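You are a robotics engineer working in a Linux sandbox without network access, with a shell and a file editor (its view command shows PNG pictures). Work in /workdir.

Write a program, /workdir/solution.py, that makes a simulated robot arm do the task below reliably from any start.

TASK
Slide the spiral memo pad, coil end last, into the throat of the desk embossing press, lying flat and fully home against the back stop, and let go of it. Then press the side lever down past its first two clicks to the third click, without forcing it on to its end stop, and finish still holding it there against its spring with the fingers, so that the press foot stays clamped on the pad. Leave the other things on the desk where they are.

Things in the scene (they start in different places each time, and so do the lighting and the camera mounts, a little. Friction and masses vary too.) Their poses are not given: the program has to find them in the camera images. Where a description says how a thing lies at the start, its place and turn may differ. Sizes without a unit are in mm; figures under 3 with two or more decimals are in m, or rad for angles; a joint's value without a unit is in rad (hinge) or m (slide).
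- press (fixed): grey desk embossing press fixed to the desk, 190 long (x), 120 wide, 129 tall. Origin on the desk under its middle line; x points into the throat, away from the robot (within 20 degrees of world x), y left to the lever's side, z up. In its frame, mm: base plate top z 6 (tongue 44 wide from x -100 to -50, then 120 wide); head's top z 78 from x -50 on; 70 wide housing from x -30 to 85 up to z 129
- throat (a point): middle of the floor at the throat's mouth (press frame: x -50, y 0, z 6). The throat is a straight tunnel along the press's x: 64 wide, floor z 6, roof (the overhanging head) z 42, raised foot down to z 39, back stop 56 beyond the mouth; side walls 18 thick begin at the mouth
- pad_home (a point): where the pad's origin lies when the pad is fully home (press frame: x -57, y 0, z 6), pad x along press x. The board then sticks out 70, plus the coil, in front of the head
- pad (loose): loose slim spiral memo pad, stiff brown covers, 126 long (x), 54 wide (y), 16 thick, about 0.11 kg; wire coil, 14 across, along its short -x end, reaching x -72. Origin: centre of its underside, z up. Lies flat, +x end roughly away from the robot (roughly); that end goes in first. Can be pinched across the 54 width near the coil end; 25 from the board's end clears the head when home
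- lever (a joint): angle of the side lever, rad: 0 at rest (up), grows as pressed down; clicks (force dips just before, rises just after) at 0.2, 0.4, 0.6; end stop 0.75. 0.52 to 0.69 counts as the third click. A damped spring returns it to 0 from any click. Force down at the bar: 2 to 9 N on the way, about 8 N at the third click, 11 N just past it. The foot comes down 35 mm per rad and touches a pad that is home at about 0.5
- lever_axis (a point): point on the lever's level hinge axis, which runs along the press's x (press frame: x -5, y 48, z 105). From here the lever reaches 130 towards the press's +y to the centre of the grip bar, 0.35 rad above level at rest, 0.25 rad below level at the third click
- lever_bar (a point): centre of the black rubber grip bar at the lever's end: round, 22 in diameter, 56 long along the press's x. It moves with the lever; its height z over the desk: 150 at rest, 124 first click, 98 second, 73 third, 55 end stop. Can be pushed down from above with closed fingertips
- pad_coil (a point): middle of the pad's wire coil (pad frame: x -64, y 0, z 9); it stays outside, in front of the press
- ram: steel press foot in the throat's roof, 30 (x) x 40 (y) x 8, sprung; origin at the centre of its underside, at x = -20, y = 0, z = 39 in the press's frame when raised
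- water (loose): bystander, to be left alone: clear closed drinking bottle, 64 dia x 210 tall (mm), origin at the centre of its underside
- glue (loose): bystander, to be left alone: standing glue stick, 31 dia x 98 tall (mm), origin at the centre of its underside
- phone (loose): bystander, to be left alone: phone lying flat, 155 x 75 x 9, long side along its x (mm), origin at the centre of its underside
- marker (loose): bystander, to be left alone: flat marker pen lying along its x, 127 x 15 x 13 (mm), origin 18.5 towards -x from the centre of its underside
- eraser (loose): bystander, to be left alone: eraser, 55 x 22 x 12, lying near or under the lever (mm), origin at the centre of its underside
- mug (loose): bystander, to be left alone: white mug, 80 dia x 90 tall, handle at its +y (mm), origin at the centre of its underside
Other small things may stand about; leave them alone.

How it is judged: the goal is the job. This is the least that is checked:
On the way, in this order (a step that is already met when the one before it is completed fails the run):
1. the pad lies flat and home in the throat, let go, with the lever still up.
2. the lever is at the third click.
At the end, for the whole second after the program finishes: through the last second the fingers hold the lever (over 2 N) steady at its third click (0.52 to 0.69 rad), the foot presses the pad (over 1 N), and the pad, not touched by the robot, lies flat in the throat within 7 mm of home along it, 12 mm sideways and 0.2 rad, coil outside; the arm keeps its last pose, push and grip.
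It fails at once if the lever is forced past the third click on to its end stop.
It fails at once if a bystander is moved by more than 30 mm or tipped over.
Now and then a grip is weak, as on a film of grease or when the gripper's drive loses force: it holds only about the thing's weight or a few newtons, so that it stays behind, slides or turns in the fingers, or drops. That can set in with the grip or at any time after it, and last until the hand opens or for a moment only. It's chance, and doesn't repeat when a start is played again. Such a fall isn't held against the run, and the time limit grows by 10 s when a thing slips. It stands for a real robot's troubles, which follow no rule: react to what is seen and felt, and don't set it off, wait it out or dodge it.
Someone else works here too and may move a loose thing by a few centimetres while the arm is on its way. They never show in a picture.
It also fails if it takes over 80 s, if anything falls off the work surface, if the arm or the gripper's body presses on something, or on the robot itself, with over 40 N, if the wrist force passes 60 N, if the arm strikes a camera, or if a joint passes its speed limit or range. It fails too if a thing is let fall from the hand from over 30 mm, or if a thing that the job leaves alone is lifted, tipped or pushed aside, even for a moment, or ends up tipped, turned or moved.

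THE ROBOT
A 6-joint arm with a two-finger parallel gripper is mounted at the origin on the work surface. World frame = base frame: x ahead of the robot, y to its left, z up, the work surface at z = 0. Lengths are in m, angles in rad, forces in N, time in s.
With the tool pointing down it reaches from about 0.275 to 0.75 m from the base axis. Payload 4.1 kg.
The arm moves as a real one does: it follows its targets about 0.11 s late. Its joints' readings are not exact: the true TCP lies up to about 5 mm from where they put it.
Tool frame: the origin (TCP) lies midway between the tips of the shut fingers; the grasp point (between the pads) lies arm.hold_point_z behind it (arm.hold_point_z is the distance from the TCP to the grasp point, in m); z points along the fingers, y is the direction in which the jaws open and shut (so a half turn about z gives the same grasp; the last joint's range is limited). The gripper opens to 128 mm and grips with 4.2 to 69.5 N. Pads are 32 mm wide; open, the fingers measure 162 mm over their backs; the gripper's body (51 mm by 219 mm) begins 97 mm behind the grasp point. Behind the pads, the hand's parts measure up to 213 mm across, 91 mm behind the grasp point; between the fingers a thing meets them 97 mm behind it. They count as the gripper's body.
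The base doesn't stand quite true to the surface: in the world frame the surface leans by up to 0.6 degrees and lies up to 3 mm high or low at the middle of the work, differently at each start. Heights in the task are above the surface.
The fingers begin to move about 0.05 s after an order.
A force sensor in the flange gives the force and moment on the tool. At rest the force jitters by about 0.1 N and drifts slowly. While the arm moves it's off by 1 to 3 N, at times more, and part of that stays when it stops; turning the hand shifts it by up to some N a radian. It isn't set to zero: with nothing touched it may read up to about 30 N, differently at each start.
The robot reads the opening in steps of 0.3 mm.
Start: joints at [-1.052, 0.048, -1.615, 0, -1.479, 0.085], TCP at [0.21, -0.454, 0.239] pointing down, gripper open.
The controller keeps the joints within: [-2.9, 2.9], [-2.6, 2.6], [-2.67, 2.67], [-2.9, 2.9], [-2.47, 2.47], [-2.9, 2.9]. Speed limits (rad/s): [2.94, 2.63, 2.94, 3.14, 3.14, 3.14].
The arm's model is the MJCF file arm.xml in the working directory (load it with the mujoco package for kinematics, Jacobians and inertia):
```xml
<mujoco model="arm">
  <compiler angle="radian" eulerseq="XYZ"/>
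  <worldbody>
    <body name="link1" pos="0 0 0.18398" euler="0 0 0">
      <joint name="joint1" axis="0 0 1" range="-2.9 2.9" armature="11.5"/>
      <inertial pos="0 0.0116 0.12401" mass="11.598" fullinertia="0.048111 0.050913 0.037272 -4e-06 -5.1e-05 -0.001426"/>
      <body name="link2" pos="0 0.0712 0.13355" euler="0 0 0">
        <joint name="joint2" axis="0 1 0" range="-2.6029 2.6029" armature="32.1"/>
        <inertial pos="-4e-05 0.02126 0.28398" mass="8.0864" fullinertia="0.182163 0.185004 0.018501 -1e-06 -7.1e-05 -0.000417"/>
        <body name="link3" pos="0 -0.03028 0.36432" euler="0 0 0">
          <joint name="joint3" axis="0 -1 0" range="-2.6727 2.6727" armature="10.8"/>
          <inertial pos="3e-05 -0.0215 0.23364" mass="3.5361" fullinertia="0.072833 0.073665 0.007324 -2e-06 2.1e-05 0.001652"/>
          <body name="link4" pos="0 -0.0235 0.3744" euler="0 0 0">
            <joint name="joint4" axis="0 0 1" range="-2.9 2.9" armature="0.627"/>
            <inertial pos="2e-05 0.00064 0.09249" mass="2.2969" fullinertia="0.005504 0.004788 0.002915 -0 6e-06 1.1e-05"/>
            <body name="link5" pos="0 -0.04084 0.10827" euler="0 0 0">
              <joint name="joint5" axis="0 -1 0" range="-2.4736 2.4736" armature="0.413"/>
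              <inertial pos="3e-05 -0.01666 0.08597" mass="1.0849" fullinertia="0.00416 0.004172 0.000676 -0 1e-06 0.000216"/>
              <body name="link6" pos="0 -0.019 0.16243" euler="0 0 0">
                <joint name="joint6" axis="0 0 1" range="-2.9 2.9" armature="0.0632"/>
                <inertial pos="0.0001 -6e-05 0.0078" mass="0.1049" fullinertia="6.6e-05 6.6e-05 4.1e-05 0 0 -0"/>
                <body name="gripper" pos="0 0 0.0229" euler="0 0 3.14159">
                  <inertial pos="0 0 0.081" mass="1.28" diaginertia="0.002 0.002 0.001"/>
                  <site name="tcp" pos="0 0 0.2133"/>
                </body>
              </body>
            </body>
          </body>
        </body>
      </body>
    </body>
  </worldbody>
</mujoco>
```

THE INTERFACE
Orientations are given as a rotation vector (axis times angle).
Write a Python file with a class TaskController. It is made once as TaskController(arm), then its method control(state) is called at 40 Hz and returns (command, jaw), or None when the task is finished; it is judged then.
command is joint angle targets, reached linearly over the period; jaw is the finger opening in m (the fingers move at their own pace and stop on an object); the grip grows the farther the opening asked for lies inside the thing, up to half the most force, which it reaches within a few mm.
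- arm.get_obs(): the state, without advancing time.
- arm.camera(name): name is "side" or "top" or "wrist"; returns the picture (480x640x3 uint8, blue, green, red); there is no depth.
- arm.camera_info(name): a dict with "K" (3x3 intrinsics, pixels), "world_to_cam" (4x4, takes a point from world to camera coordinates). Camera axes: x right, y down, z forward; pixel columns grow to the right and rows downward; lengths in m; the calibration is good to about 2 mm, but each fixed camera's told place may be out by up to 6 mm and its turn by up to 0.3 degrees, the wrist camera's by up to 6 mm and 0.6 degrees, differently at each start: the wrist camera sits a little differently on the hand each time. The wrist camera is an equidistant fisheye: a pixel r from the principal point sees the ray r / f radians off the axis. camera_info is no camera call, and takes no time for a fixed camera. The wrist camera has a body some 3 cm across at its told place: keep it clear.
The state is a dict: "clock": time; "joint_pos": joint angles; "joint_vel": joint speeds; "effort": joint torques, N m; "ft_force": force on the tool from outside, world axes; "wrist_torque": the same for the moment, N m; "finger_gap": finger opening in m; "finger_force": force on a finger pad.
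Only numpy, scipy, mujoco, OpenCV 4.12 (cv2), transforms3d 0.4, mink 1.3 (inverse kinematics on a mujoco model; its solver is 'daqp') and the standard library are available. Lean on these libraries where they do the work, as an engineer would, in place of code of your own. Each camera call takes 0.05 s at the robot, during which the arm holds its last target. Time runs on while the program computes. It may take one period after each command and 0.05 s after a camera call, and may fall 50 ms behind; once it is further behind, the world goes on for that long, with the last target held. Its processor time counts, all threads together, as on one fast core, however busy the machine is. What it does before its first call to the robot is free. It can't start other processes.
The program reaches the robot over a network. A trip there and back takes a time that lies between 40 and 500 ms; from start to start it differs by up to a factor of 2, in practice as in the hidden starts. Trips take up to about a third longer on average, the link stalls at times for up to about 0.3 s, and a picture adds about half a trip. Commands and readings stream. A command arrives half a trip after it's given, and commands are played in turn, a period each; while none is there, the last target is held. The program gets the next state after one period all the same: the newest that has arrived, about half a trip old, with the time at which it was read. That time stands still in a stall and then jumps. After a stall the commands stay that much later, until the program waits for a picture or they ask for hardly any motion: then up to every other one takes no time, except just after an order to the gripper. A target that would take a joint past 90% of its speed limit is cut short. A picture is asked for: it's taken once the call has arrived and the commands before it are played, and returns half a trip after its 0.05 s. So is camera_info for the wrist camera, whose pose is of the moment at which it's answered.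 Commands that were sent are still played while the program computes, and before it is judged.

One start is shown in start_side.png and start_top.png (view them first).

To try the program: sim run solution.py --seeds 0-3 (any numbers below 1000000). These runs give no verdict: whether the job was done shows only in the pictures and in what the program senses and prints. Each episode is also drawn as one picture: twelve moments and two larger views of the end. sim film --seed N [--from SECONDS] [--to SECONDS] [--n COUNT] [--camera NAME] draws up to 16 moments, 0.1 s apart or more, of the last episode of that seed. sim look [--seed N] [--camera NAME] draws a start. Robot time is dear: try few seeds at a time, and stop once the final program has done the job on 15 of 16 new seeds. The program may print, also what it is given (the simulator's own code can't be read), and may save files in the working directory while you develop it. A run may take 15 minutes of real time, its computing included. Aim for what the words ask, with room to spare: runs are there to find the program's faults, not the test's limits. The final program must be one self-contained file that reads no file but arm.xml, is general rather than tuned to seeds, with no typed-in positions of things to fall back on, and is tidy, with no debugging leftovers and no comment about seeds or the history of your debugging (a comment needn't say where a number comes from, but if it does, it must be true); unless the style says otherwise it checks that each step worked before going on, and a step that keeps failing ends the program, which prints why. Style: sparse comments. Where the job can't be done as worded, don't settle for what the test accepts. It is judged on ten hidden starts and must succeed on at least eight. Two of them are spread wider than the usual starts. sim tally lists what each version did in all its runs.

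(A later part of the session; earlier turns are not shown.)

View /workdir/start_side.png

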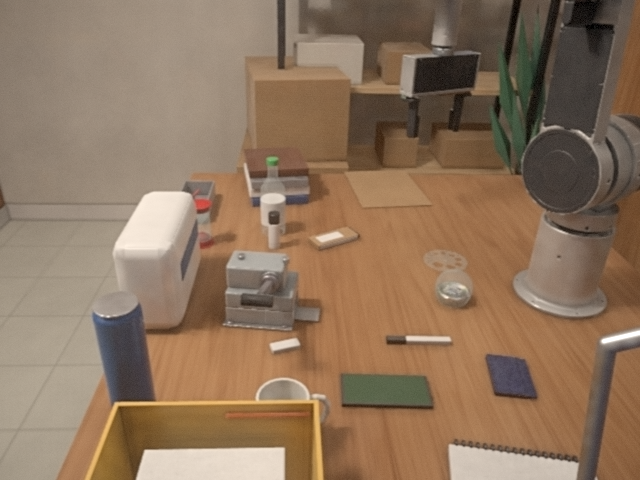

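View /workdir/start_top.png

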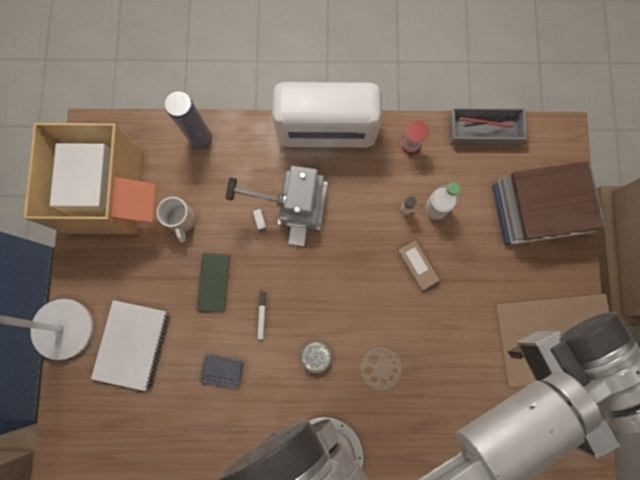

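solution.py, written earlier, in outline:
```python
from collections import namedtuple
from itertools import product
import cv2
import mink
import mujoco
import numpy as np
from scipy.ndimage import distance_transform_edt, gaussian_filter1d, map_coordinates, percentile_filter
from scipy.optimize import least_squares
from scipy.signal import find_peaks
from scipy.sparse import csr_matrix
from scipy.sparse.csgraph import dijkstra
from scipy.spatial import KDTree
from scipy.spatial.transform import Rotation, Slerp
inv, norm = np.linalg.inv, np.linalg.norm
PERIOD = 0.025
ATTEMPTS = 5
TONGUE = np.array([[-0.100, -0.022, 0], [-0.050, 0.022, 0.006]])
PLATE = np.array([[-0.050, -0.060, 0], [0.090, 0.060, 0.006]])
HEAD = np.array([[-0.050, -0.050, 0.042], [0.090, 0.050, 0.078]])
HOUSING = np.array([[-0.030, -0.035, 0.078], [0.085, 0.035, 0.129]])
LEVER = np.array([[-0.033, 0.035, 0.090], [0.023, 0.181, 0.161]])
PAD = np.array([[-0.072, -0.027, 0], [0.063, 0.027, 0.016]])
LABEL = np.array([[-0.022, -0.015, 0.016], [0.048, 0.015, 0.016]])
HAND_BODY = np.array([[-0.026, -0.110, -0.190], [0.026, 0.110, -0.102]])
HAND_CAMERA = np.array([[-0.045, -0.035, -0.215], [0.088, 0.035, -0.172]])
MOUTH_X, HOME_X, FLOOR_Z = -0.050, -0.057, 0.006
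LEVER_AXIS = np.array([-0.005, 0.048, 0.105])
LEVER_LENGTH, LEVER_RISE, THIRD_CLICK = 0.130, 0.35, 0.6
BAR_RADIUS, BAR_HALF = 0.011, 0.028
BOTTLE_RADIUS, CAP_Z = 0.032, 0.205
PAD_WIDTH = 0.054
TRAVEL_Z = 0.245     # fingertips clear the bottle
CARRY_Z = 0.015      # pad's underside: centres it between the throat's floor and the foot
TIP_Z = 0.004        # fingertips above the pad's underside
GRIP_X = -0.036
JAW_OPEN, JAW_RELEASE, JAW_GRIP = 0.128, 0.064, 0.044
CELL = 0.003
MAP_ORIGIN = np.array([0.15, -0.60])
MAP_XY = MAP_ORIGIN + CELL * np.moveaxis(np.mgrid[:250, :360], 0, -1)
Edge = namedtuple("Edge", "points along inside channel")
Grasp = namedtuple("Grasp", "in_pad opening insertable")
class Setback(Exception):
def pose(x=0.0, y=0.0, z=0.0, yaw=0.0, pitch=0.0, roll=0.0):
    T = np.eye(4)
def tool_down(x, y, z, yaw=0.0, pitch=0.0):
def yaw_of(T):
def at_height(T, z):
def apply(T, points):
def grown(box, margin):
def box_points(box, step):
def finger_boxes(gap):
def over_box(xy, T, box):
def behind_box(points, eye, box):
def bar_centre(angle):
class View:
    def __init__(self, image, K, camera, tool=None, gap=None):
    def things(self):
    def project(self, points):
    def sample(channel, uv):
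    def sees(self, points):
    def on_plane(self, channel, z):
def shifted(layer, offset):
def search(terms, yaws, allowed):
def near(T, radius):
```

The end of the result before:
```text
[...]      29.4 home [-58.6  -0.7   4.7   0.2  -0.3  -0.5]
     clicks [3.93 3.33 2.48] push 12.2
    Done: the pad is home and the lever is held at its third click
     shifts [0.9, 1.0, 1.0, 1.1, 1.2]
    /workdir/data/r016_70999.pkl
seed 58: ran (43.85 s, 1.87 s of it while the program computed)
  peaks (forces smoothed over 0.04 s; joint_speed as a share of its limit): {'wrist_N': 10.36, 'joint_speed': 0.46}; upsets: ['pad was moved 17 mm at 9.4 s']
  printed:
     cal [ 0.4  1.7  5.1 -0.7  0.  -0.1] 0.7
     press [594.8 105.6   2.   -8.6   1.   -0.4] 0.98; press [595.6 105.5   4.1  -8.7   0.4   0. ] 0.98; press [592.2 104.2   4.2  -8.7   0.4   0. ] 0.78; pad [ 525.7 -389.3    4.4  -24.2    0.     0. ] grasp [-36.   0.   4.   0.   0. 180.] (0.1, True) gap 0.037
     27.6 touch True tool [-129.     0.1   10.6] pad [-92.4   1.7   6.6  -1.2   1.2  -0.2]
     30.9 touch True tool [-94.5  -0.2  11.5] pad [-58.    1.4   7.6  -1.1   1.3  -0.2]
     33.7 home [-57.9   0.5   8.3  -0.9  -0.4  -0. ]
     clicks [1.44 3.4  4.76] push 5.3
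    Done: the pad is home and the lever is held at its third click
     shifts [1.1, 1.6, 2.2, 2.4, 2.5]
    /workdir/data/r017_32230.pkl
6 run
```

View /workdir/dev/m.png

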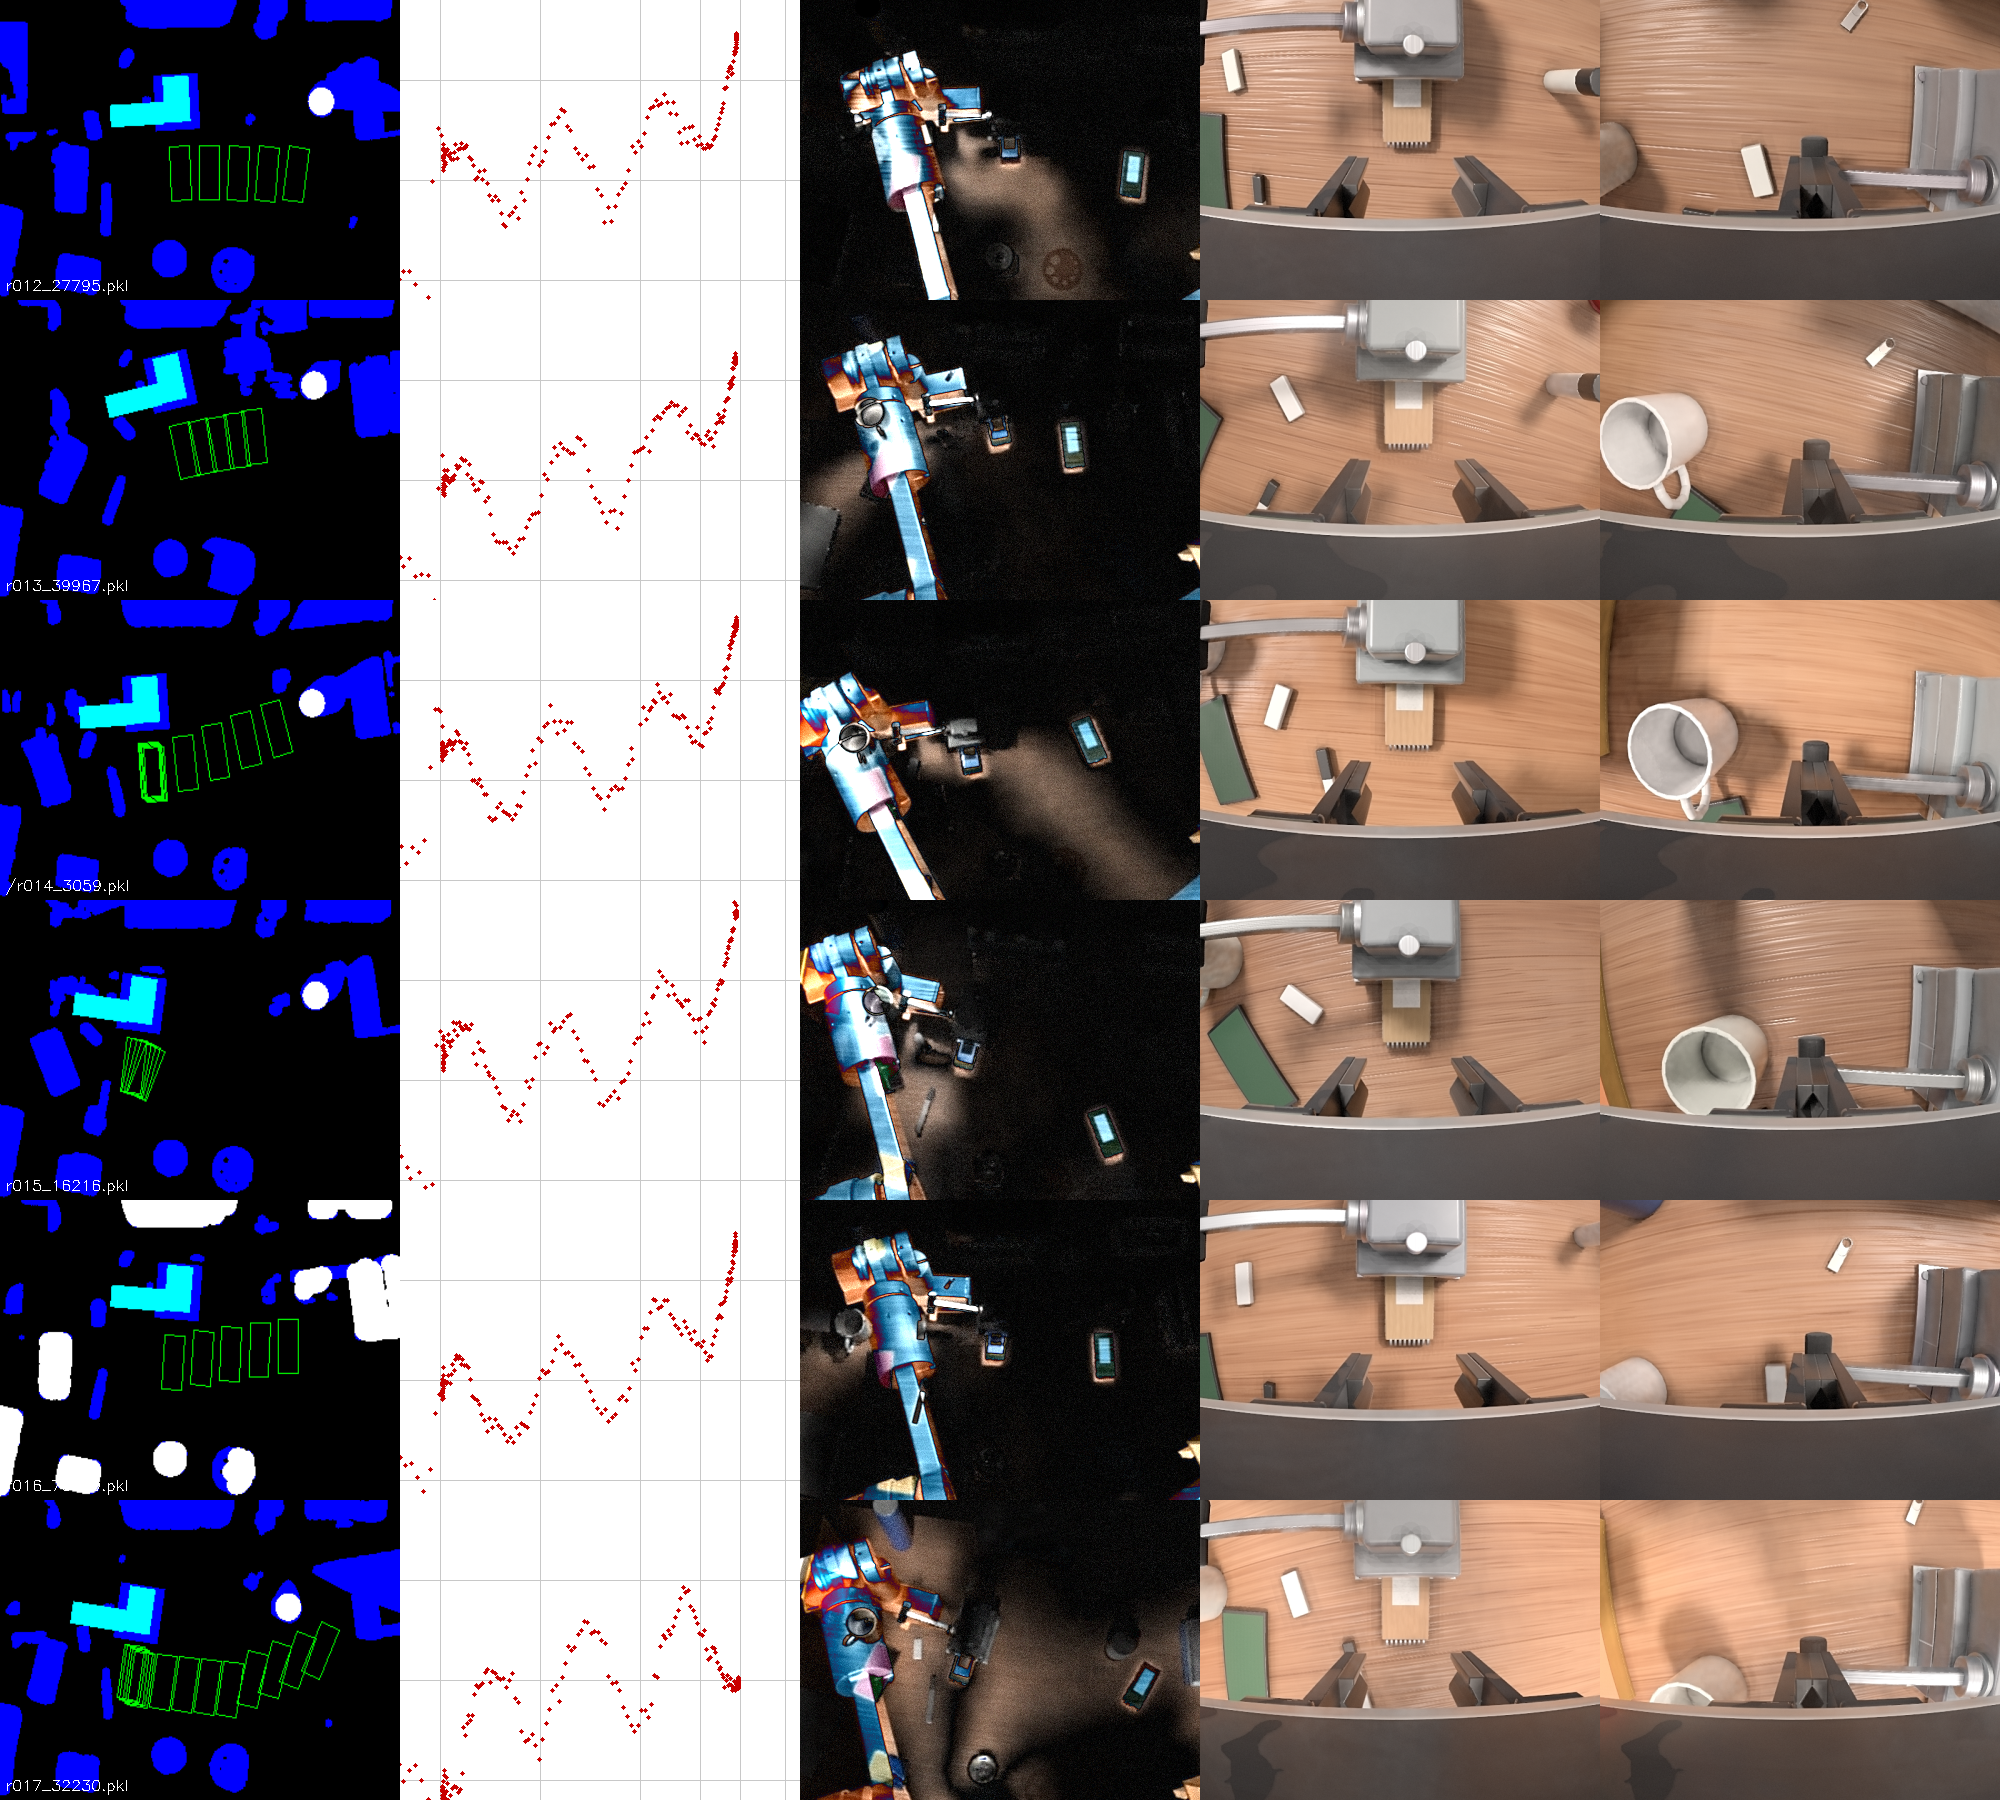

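```bash
cd /workdir; cat > dev/t5.py <<'E'
import sys,pickle,glob;sys.path.insert(0,'.')
from solution import *
np.set_printoptions(precision=2,suppress=True,linewidth=200)
def six(T):return np.r_[T[:3,3]*1000,Rotation.from_matrix(T[:3,:3]).as_euler('ZYX',degrees=True)].round(1)
ld=lambda k:pickle.load(open(glob.glob('data/r%03d_*'%k)[0],'rb'))
ims=[]
for k in (15,17):
    L=ld(k);W=[(v[0],View(*v[2])) for v in L['views'] if v[1]=='wrist']
    for t,v in W[:11]:
        T,s=fit(v.tool,[v],finger_outline,(0.004, 0.004, 0.004, 0.005, 0.001, 0.001), (20, 10, 5, 3));print(k,round(t,1),six(inv(v.tool)@T),s.mean().round(2),v.gap,six(v.tool)[:3])
    ims+=[W[i][1].image for i in ((0,4,5) if k==15 else (0,4,5))]
    if k==15:
        for st,T,n in L['st'][::6]:
            if 13.5<st['clock']<16.2 or 26<st['clock']<31:print(round(st['clock'],2),six(T)[:3],st['finger_gap'],round(st['finger_force'],1),st['ft_force'],st['wrist_torque'],n[-2:])
cv2.imwrite('dev/m.png',np.vstack([np.hstack(ims[:3]),np.hstack(ims[3:])]))
E
python dev/t5.py; sim film --seed 7 --from 27 --to 31 --n 12 --camera wrist
```

View /workdir/dev/m.png

```text
15 4.2 [-0.7 -0.2 -2.6 -0.2 -0.  -0. ] 0.74 0.128 [541.8 172.8 245.5]
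15 6.7 [-0.3  0.2  0.8 -0.1 -0.  -0. ] 1.0 0.128 [495.9 115.6 125.9]
15 9.8 [-0.3  0.2  0.7 -0.1 -0.  -0. ] 1.0 0.128 [ 311.7 -306.9  245.2]
15 12.6 [-0.3  0.1  0.7 -0.1 -0.  -0. ] 1.0 0.10009599999999999 [ 331.9 -300.4   34.4]
15 14.9 [-1.  -0.   3.1 -0.3  0.   0. ] 0.62 0.053759999999999995 [ 332.2 -298.1    2.7]
15 16.0 [-0.2  0.2  0.1 -0.2  0.   0. ] 0.69 0.053503999999999996 [ 331.8 -297.8   17.1]
15 21.7 [-0.3  0.2  0.7 -0.1 -0.  -0. ] 1.0 0.128 [ 310.8 -307.8  244.6]
15 24.3 [-0.3  0.1  0.6 -0.1 -0.  -0. ] 1.0 0.10009599999999999 [ 330.1 -299.9   32.9]
15 26.7 [-0.2  0.3  0.9 -0.1  0.   0. ] 0.63 0.053759999999999995 [ 331.9 -298.5    2.9]
15 27.7 [-0.5  0.2  1.3 -0.2  0.   0. ] 0.68 0.053759999999999995 [ 331.3 -298.1   17. ]
15 35.8 [-0.3  0.2  0.7 -0.1 -0.  -0. ] 0.97 0.128 [413.5  73.  242.8]
13.58 [ 332.2 -298.     2.7] 0.10009599999999999 0.0 [-0.38 -5.38  0.28] [-0.11  0.01 -0.01] ['pick', 'set_jaw']
13.73 [ 332.2 -298.     2.7] 0.09984 0.0 [-1.25 -5.23  0.78] [-0.11  0.01 -0.01] ['pick', 'set_jaw']
13.88 [ 332.2 -298.     2.7] 0.075264 0.0 [-1.01 -4.86  0.88] [-0.1   0.02 -0.01] ['pick', 'set_jaw']
14.03 [ 332.2 -298.     2.7] 0.053759999999999995 34.7 [-0.87 -4.84 -0.1 ] [-0.1   0.04 -0.02] ['pick', 'set_jaw']
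14.18 [ 332.2 -298.     2.7] 0.053759999999999995 34.7 [-0.93 -5.07 -0.04] [-0.11  0.04 -0.02] ['pick', 'set_jaw']
14.33 [ 332.2 -298.     2.7] 0.053759999999999995 22.7 [-0.86 -4.93  0.01] [-0.11  0.02 -0.02] ['pick', 'set_jaw']
14.48 [ 332.2 -298.     2.7] 0.053759999999999995 22.7 [-1.   -4.86 -0.24] [-0.11  0.03 -0.02] ['pick', 'set_jaw']
14.63 [ 332.2 -298.     2.7] 0.053759999999999995 22.7 [-0.95 -5.15  0.02] [-0.12  0.02 -0.02] ['settle', 'wait']
15.06 [ 332.2 -298.     5.2] 0.053759999999999995 22.7 [-0.94 -5.   -0.16] [-0.11  0.02 -0.02] ['hold_at', 'move']
15.21 [ 332.2 -298.    17.6] 0.053759999999999995 22.7 [-0.49 -5.41 -0.73] [-0.15 -0.01 -0.03] ['hold_at', 'move']
15.36 [ 332.2 -298.    17.7] 0.053759999999999995 34.8 [-1.39 -4.42 -0.15] [-0.05  0.17 -0.02] ['settle', 'wait']
15.51 [ 332.2 -298.    17.7] 0.053503999999999996 34.7 [-1.15 -4.62  0.82] [-0.12  0.02 -0.01] ['look', 'settle']
15.66 [ 332.2 -298.    17.7] 0.053503999999999996 34.7 [-1.38 -5.85  0.21] [-0.13  0.03 -0.01] ['look', 'settle']
15.81 [ 332.2 -298.    17.7] 0.053503999999999996 34.8 [-0.87 -4.34 -0.41] [-0.09  0.05 -0.  ] ['settle', 'wait']
16.17 [ 332.2 -298.    17.7] 0.053503999999999996 34.7 [-1.39 -4.1   0.13] [-0.1   0.05 -0.01] ['touch', 'mean_force']
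26.05 [ 331.8 -298.5    2.9] 0.053759999999999995 34.7 [-0.87 -5.    1.13] [-0.09  0.03 -0.01] ['pick', 'set_jaw']
26.2 [ 331.8 -298.5    2.9] 0.053759999999999995 34.7 [-0.88 -4.84  0.91] [-0.09  0.03 -0.01] ['pick', 'set_jaw']
26.35 [ 331.8 -298.5    2.9] 0.053759999999999995 34.7 [-1.01 -4.96  0.8 ] [-0.09  0.04 -0.01] ['settle', 'wait']
26.75 [ 331.8 -298.5    3.8] 0.053759999999999995 34.7 [-1.01 -4.73  1.07] [-0.1   0.04 -0.01] ['hold_at', 'move']
26.9 [ 331.8 -298.5   17. ] 0.053759999999999995 34.7 [-0.76 -5.16  1.  ] [-0.09  0.04 -0.01] ['hold_at', 'move']
27.05 [ 331.8 -298.5   17.9] 0.053759999999999995 34.7 [-0.86 -4.88 -1.62] [-0.07  0.11 -0.02] ['settle', 'wait']
27.2 [ 331.8 -298.5   17.9] 0.053759999999999995 34.7 [-0.2  -6.26  0.58] [-0.17 -0.02 -0.02] ['look', 'settle']
27.35 [ 331.8 -298.5   17.9] 0.053759999999999995 34.7 [-0.28 -4.57 -0.41] [-0.12  0.03 -0.02] ['look', 'settle']
27.5 [ 331.8 -298.5   17.9] 0.053759999999999995 34.7 [-1.26 -4.32 -0.58] [-0.1   0.05 -0.01] ['look', 'settle']
27.84 [ 331.9 -298.2   17.9] 0.053759999999999995 34.7 [-0.95 -4.87 -0.39] [-0.12  0.04 -0.01] ['hold_at', 'move']
27.99 [ 332.4 -296.4   17.9] 0.053759999999999995 34.7 [-0.87 -5.19 -0.61] [-0.12  0.04 -0.02] ['hold_at', 'move']
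28.14 [ 333.7 -292.    17.9] 0.053759999999999995 34.7 [-1.45 -5.35 -0.43] [-0.13  0.04 -0.01] ['hold_at', 'move']
28.29 [ 336.  -284.1   18. ] 0.053759999999999995 34.7 [-0.21 -3.96  0.11] [-0.13  0.05 -0.02] ['hold_at', 'move']
28.44 [ 339.4 -272.3   18.1] 0.053759999999999995 26.0 [-1.72 -5.65 -0.78] [-0.17  0.04 -0.01] ['hold_at', 'move']
28.59 [ 343.9 -256.5   18.2] 0.053759999999999995 6.0 [-1.13 -3.57 -1.59] [-0.17  0.02 -0.02] ['hold_at', 'move']
28.74 [ 349.6 -236.6   18.3] 0.053759999999999995 6.0 [-1.49 -5.18 -0.3 ] [-0.15  0.04 -0.03] ['hold_at', 'move']
28.89 [ 356.4 -213.1   18.5] 0.053759999999999995 6.0 [-1.57 -5.08  0.39] [-0.14  0.04 -0.03] ['hold_at', 'move']
29.04 [ 364.1 -186.4   18.7] 0.053759999999999995 6.0 [ 0.   -5.11  0.42] [-0.15  0.03 -0.03] ['hold_at', 'move']
29.19 [ 372.5 -157.1   18.9] 0.053759999999999995 6.0 [-1.82 -4.32 -0.08] [-0.13  0.04 -0.02] ['hold_at', 'move']
29.34 [ 381.5 -125.9   19.1] 0.053759999999999995 6.0 [ 0.1  -5.3   1.01] [-0.14  0.02 -0.04] ['hold_at', 'move']
29.49 [390.7 -93.8  19.4] 0.053759999999999995 6.0 [-0.01 -4.04  2.14] [-0.12  0.03 -0.03] ['hold_at', 'move']
29.64 [400.  -61.5  19.6] 0.053759999999999995 6.0 [-2.04 -6.02  0.25] [-0.14  0.   -0.05] ['hold_at', 'move']
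29.79 [409.1 -29.9  19.8] 0.053759999999999995 6.0 [-0.8  -4.56 -0.73] [-0.12  0.02 -0.04] ['hold_at', 'move']
29.94 [417.7   0.1  20.1] 0.053759999999999995 6.0 [-0.33 -4.79  1.26] [-0.12  0.01 -0.05] ['hold_at', 'move']
30.09 [425.7  27.8  20.3] 0.053759999999999995 6.0 [-1.14 -3.58 -0.49] [-0.11  0.02 -0.05] ['hold_at', 'move']
30.24 [432.8  52.4  20.4] 0.053759999999999995 6.0 [ 1.11 -4.79  0.71] [-0.13 -0.01 -0.06] ['hold_at', 'move']
30.39 [438.9  73.6  20.6] 0.053759999999999995 6.0 [-0.61 -5.15 -0.52] [-0.1  -0.02 -0.05] ['hold_at', 'move']
30.54 [443.8  90.8  20.7] 0.053759999999999995 6.0 [ 0.59 -5.12 -0.44] [-0.1  -0.01 -0.06] ['hold_at', 'move']
30.69 [437.3  74.   20.7] 0.046848 0.0 [-0.11 -3.88 -0.67] [-0.01  0.04 -0.04] ['settle', 'wait']
30.84 [437.3  74.   20.7] 0.044031999999999995 0.0 [ 1.36 -5.82  1.34] [-0.08 -0.07 -0.05] ['touch', 'settle']
30.99 [437.3  74.   20.7] 0.044031999999999995 0.0 [-0.92 -5.51  0.16] [-0.18  0.06 -0.05] ['touch', 'settle']
17 4.3 [ 0.4  1.7  5.1 -0.7  0.  -0.1] 0.7 0.128 [518.  175.8 245.6]
17 7.0 [ 2.3 -2.2 -6.1  0.4 -0.  -0. ] 1.0 0.128 [471.7 124.6 128.4]
17 10.3 [ 2.3 -2.2 -6.1  0.3 -0.  -0. ] 1.0 0.128 [ 485.6 -346.3  245.7]
17 13.8 [ 2.2 -2.2 -5.7  0.4 -0.   0. ] 1.0 0.10009599999999999 [ 493.  -374.5   36.5]
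17 16.3 [ 2.1 -2.2 -5.6  0.2  0.   0. ] 0.67 0.053248 [ 493.8 -374.1    6.5]
17 17.5 [ 2.1 -2.2 -5.3  0.3  0.   0. ] 0.75 0.053248 [ 493.4 -373.8   20.7]
17 20.1 [ 2.1 -2.2 -5.5  0.3  0.   0. ] 0.71 0.053248 [ 394.4 -138.9   21.3]
17 22.6 [ 2.8 -2.3 -8.   0.2 -0.  -0. ] 0.69 0.053248 [418.4 101.   21.5]
17 24.0 [ 2.6 -2.1 -7.5  0.3  0.  -0. ] 0.66 0.053248 [437.3 130.1  24.9]
17 25.4 [ 2.7 -2.3 -7.6  0.3  0.  -0. ] 0.72 0.053248 [468.  124.8  24.3]
17 33.7 [ 2.3 -2.3 -6.2  0.3  0.   0. ] 0.93 0.064 [472.1 123.8 127.5]
picture: /workdir/pics/part_1_7.png
```

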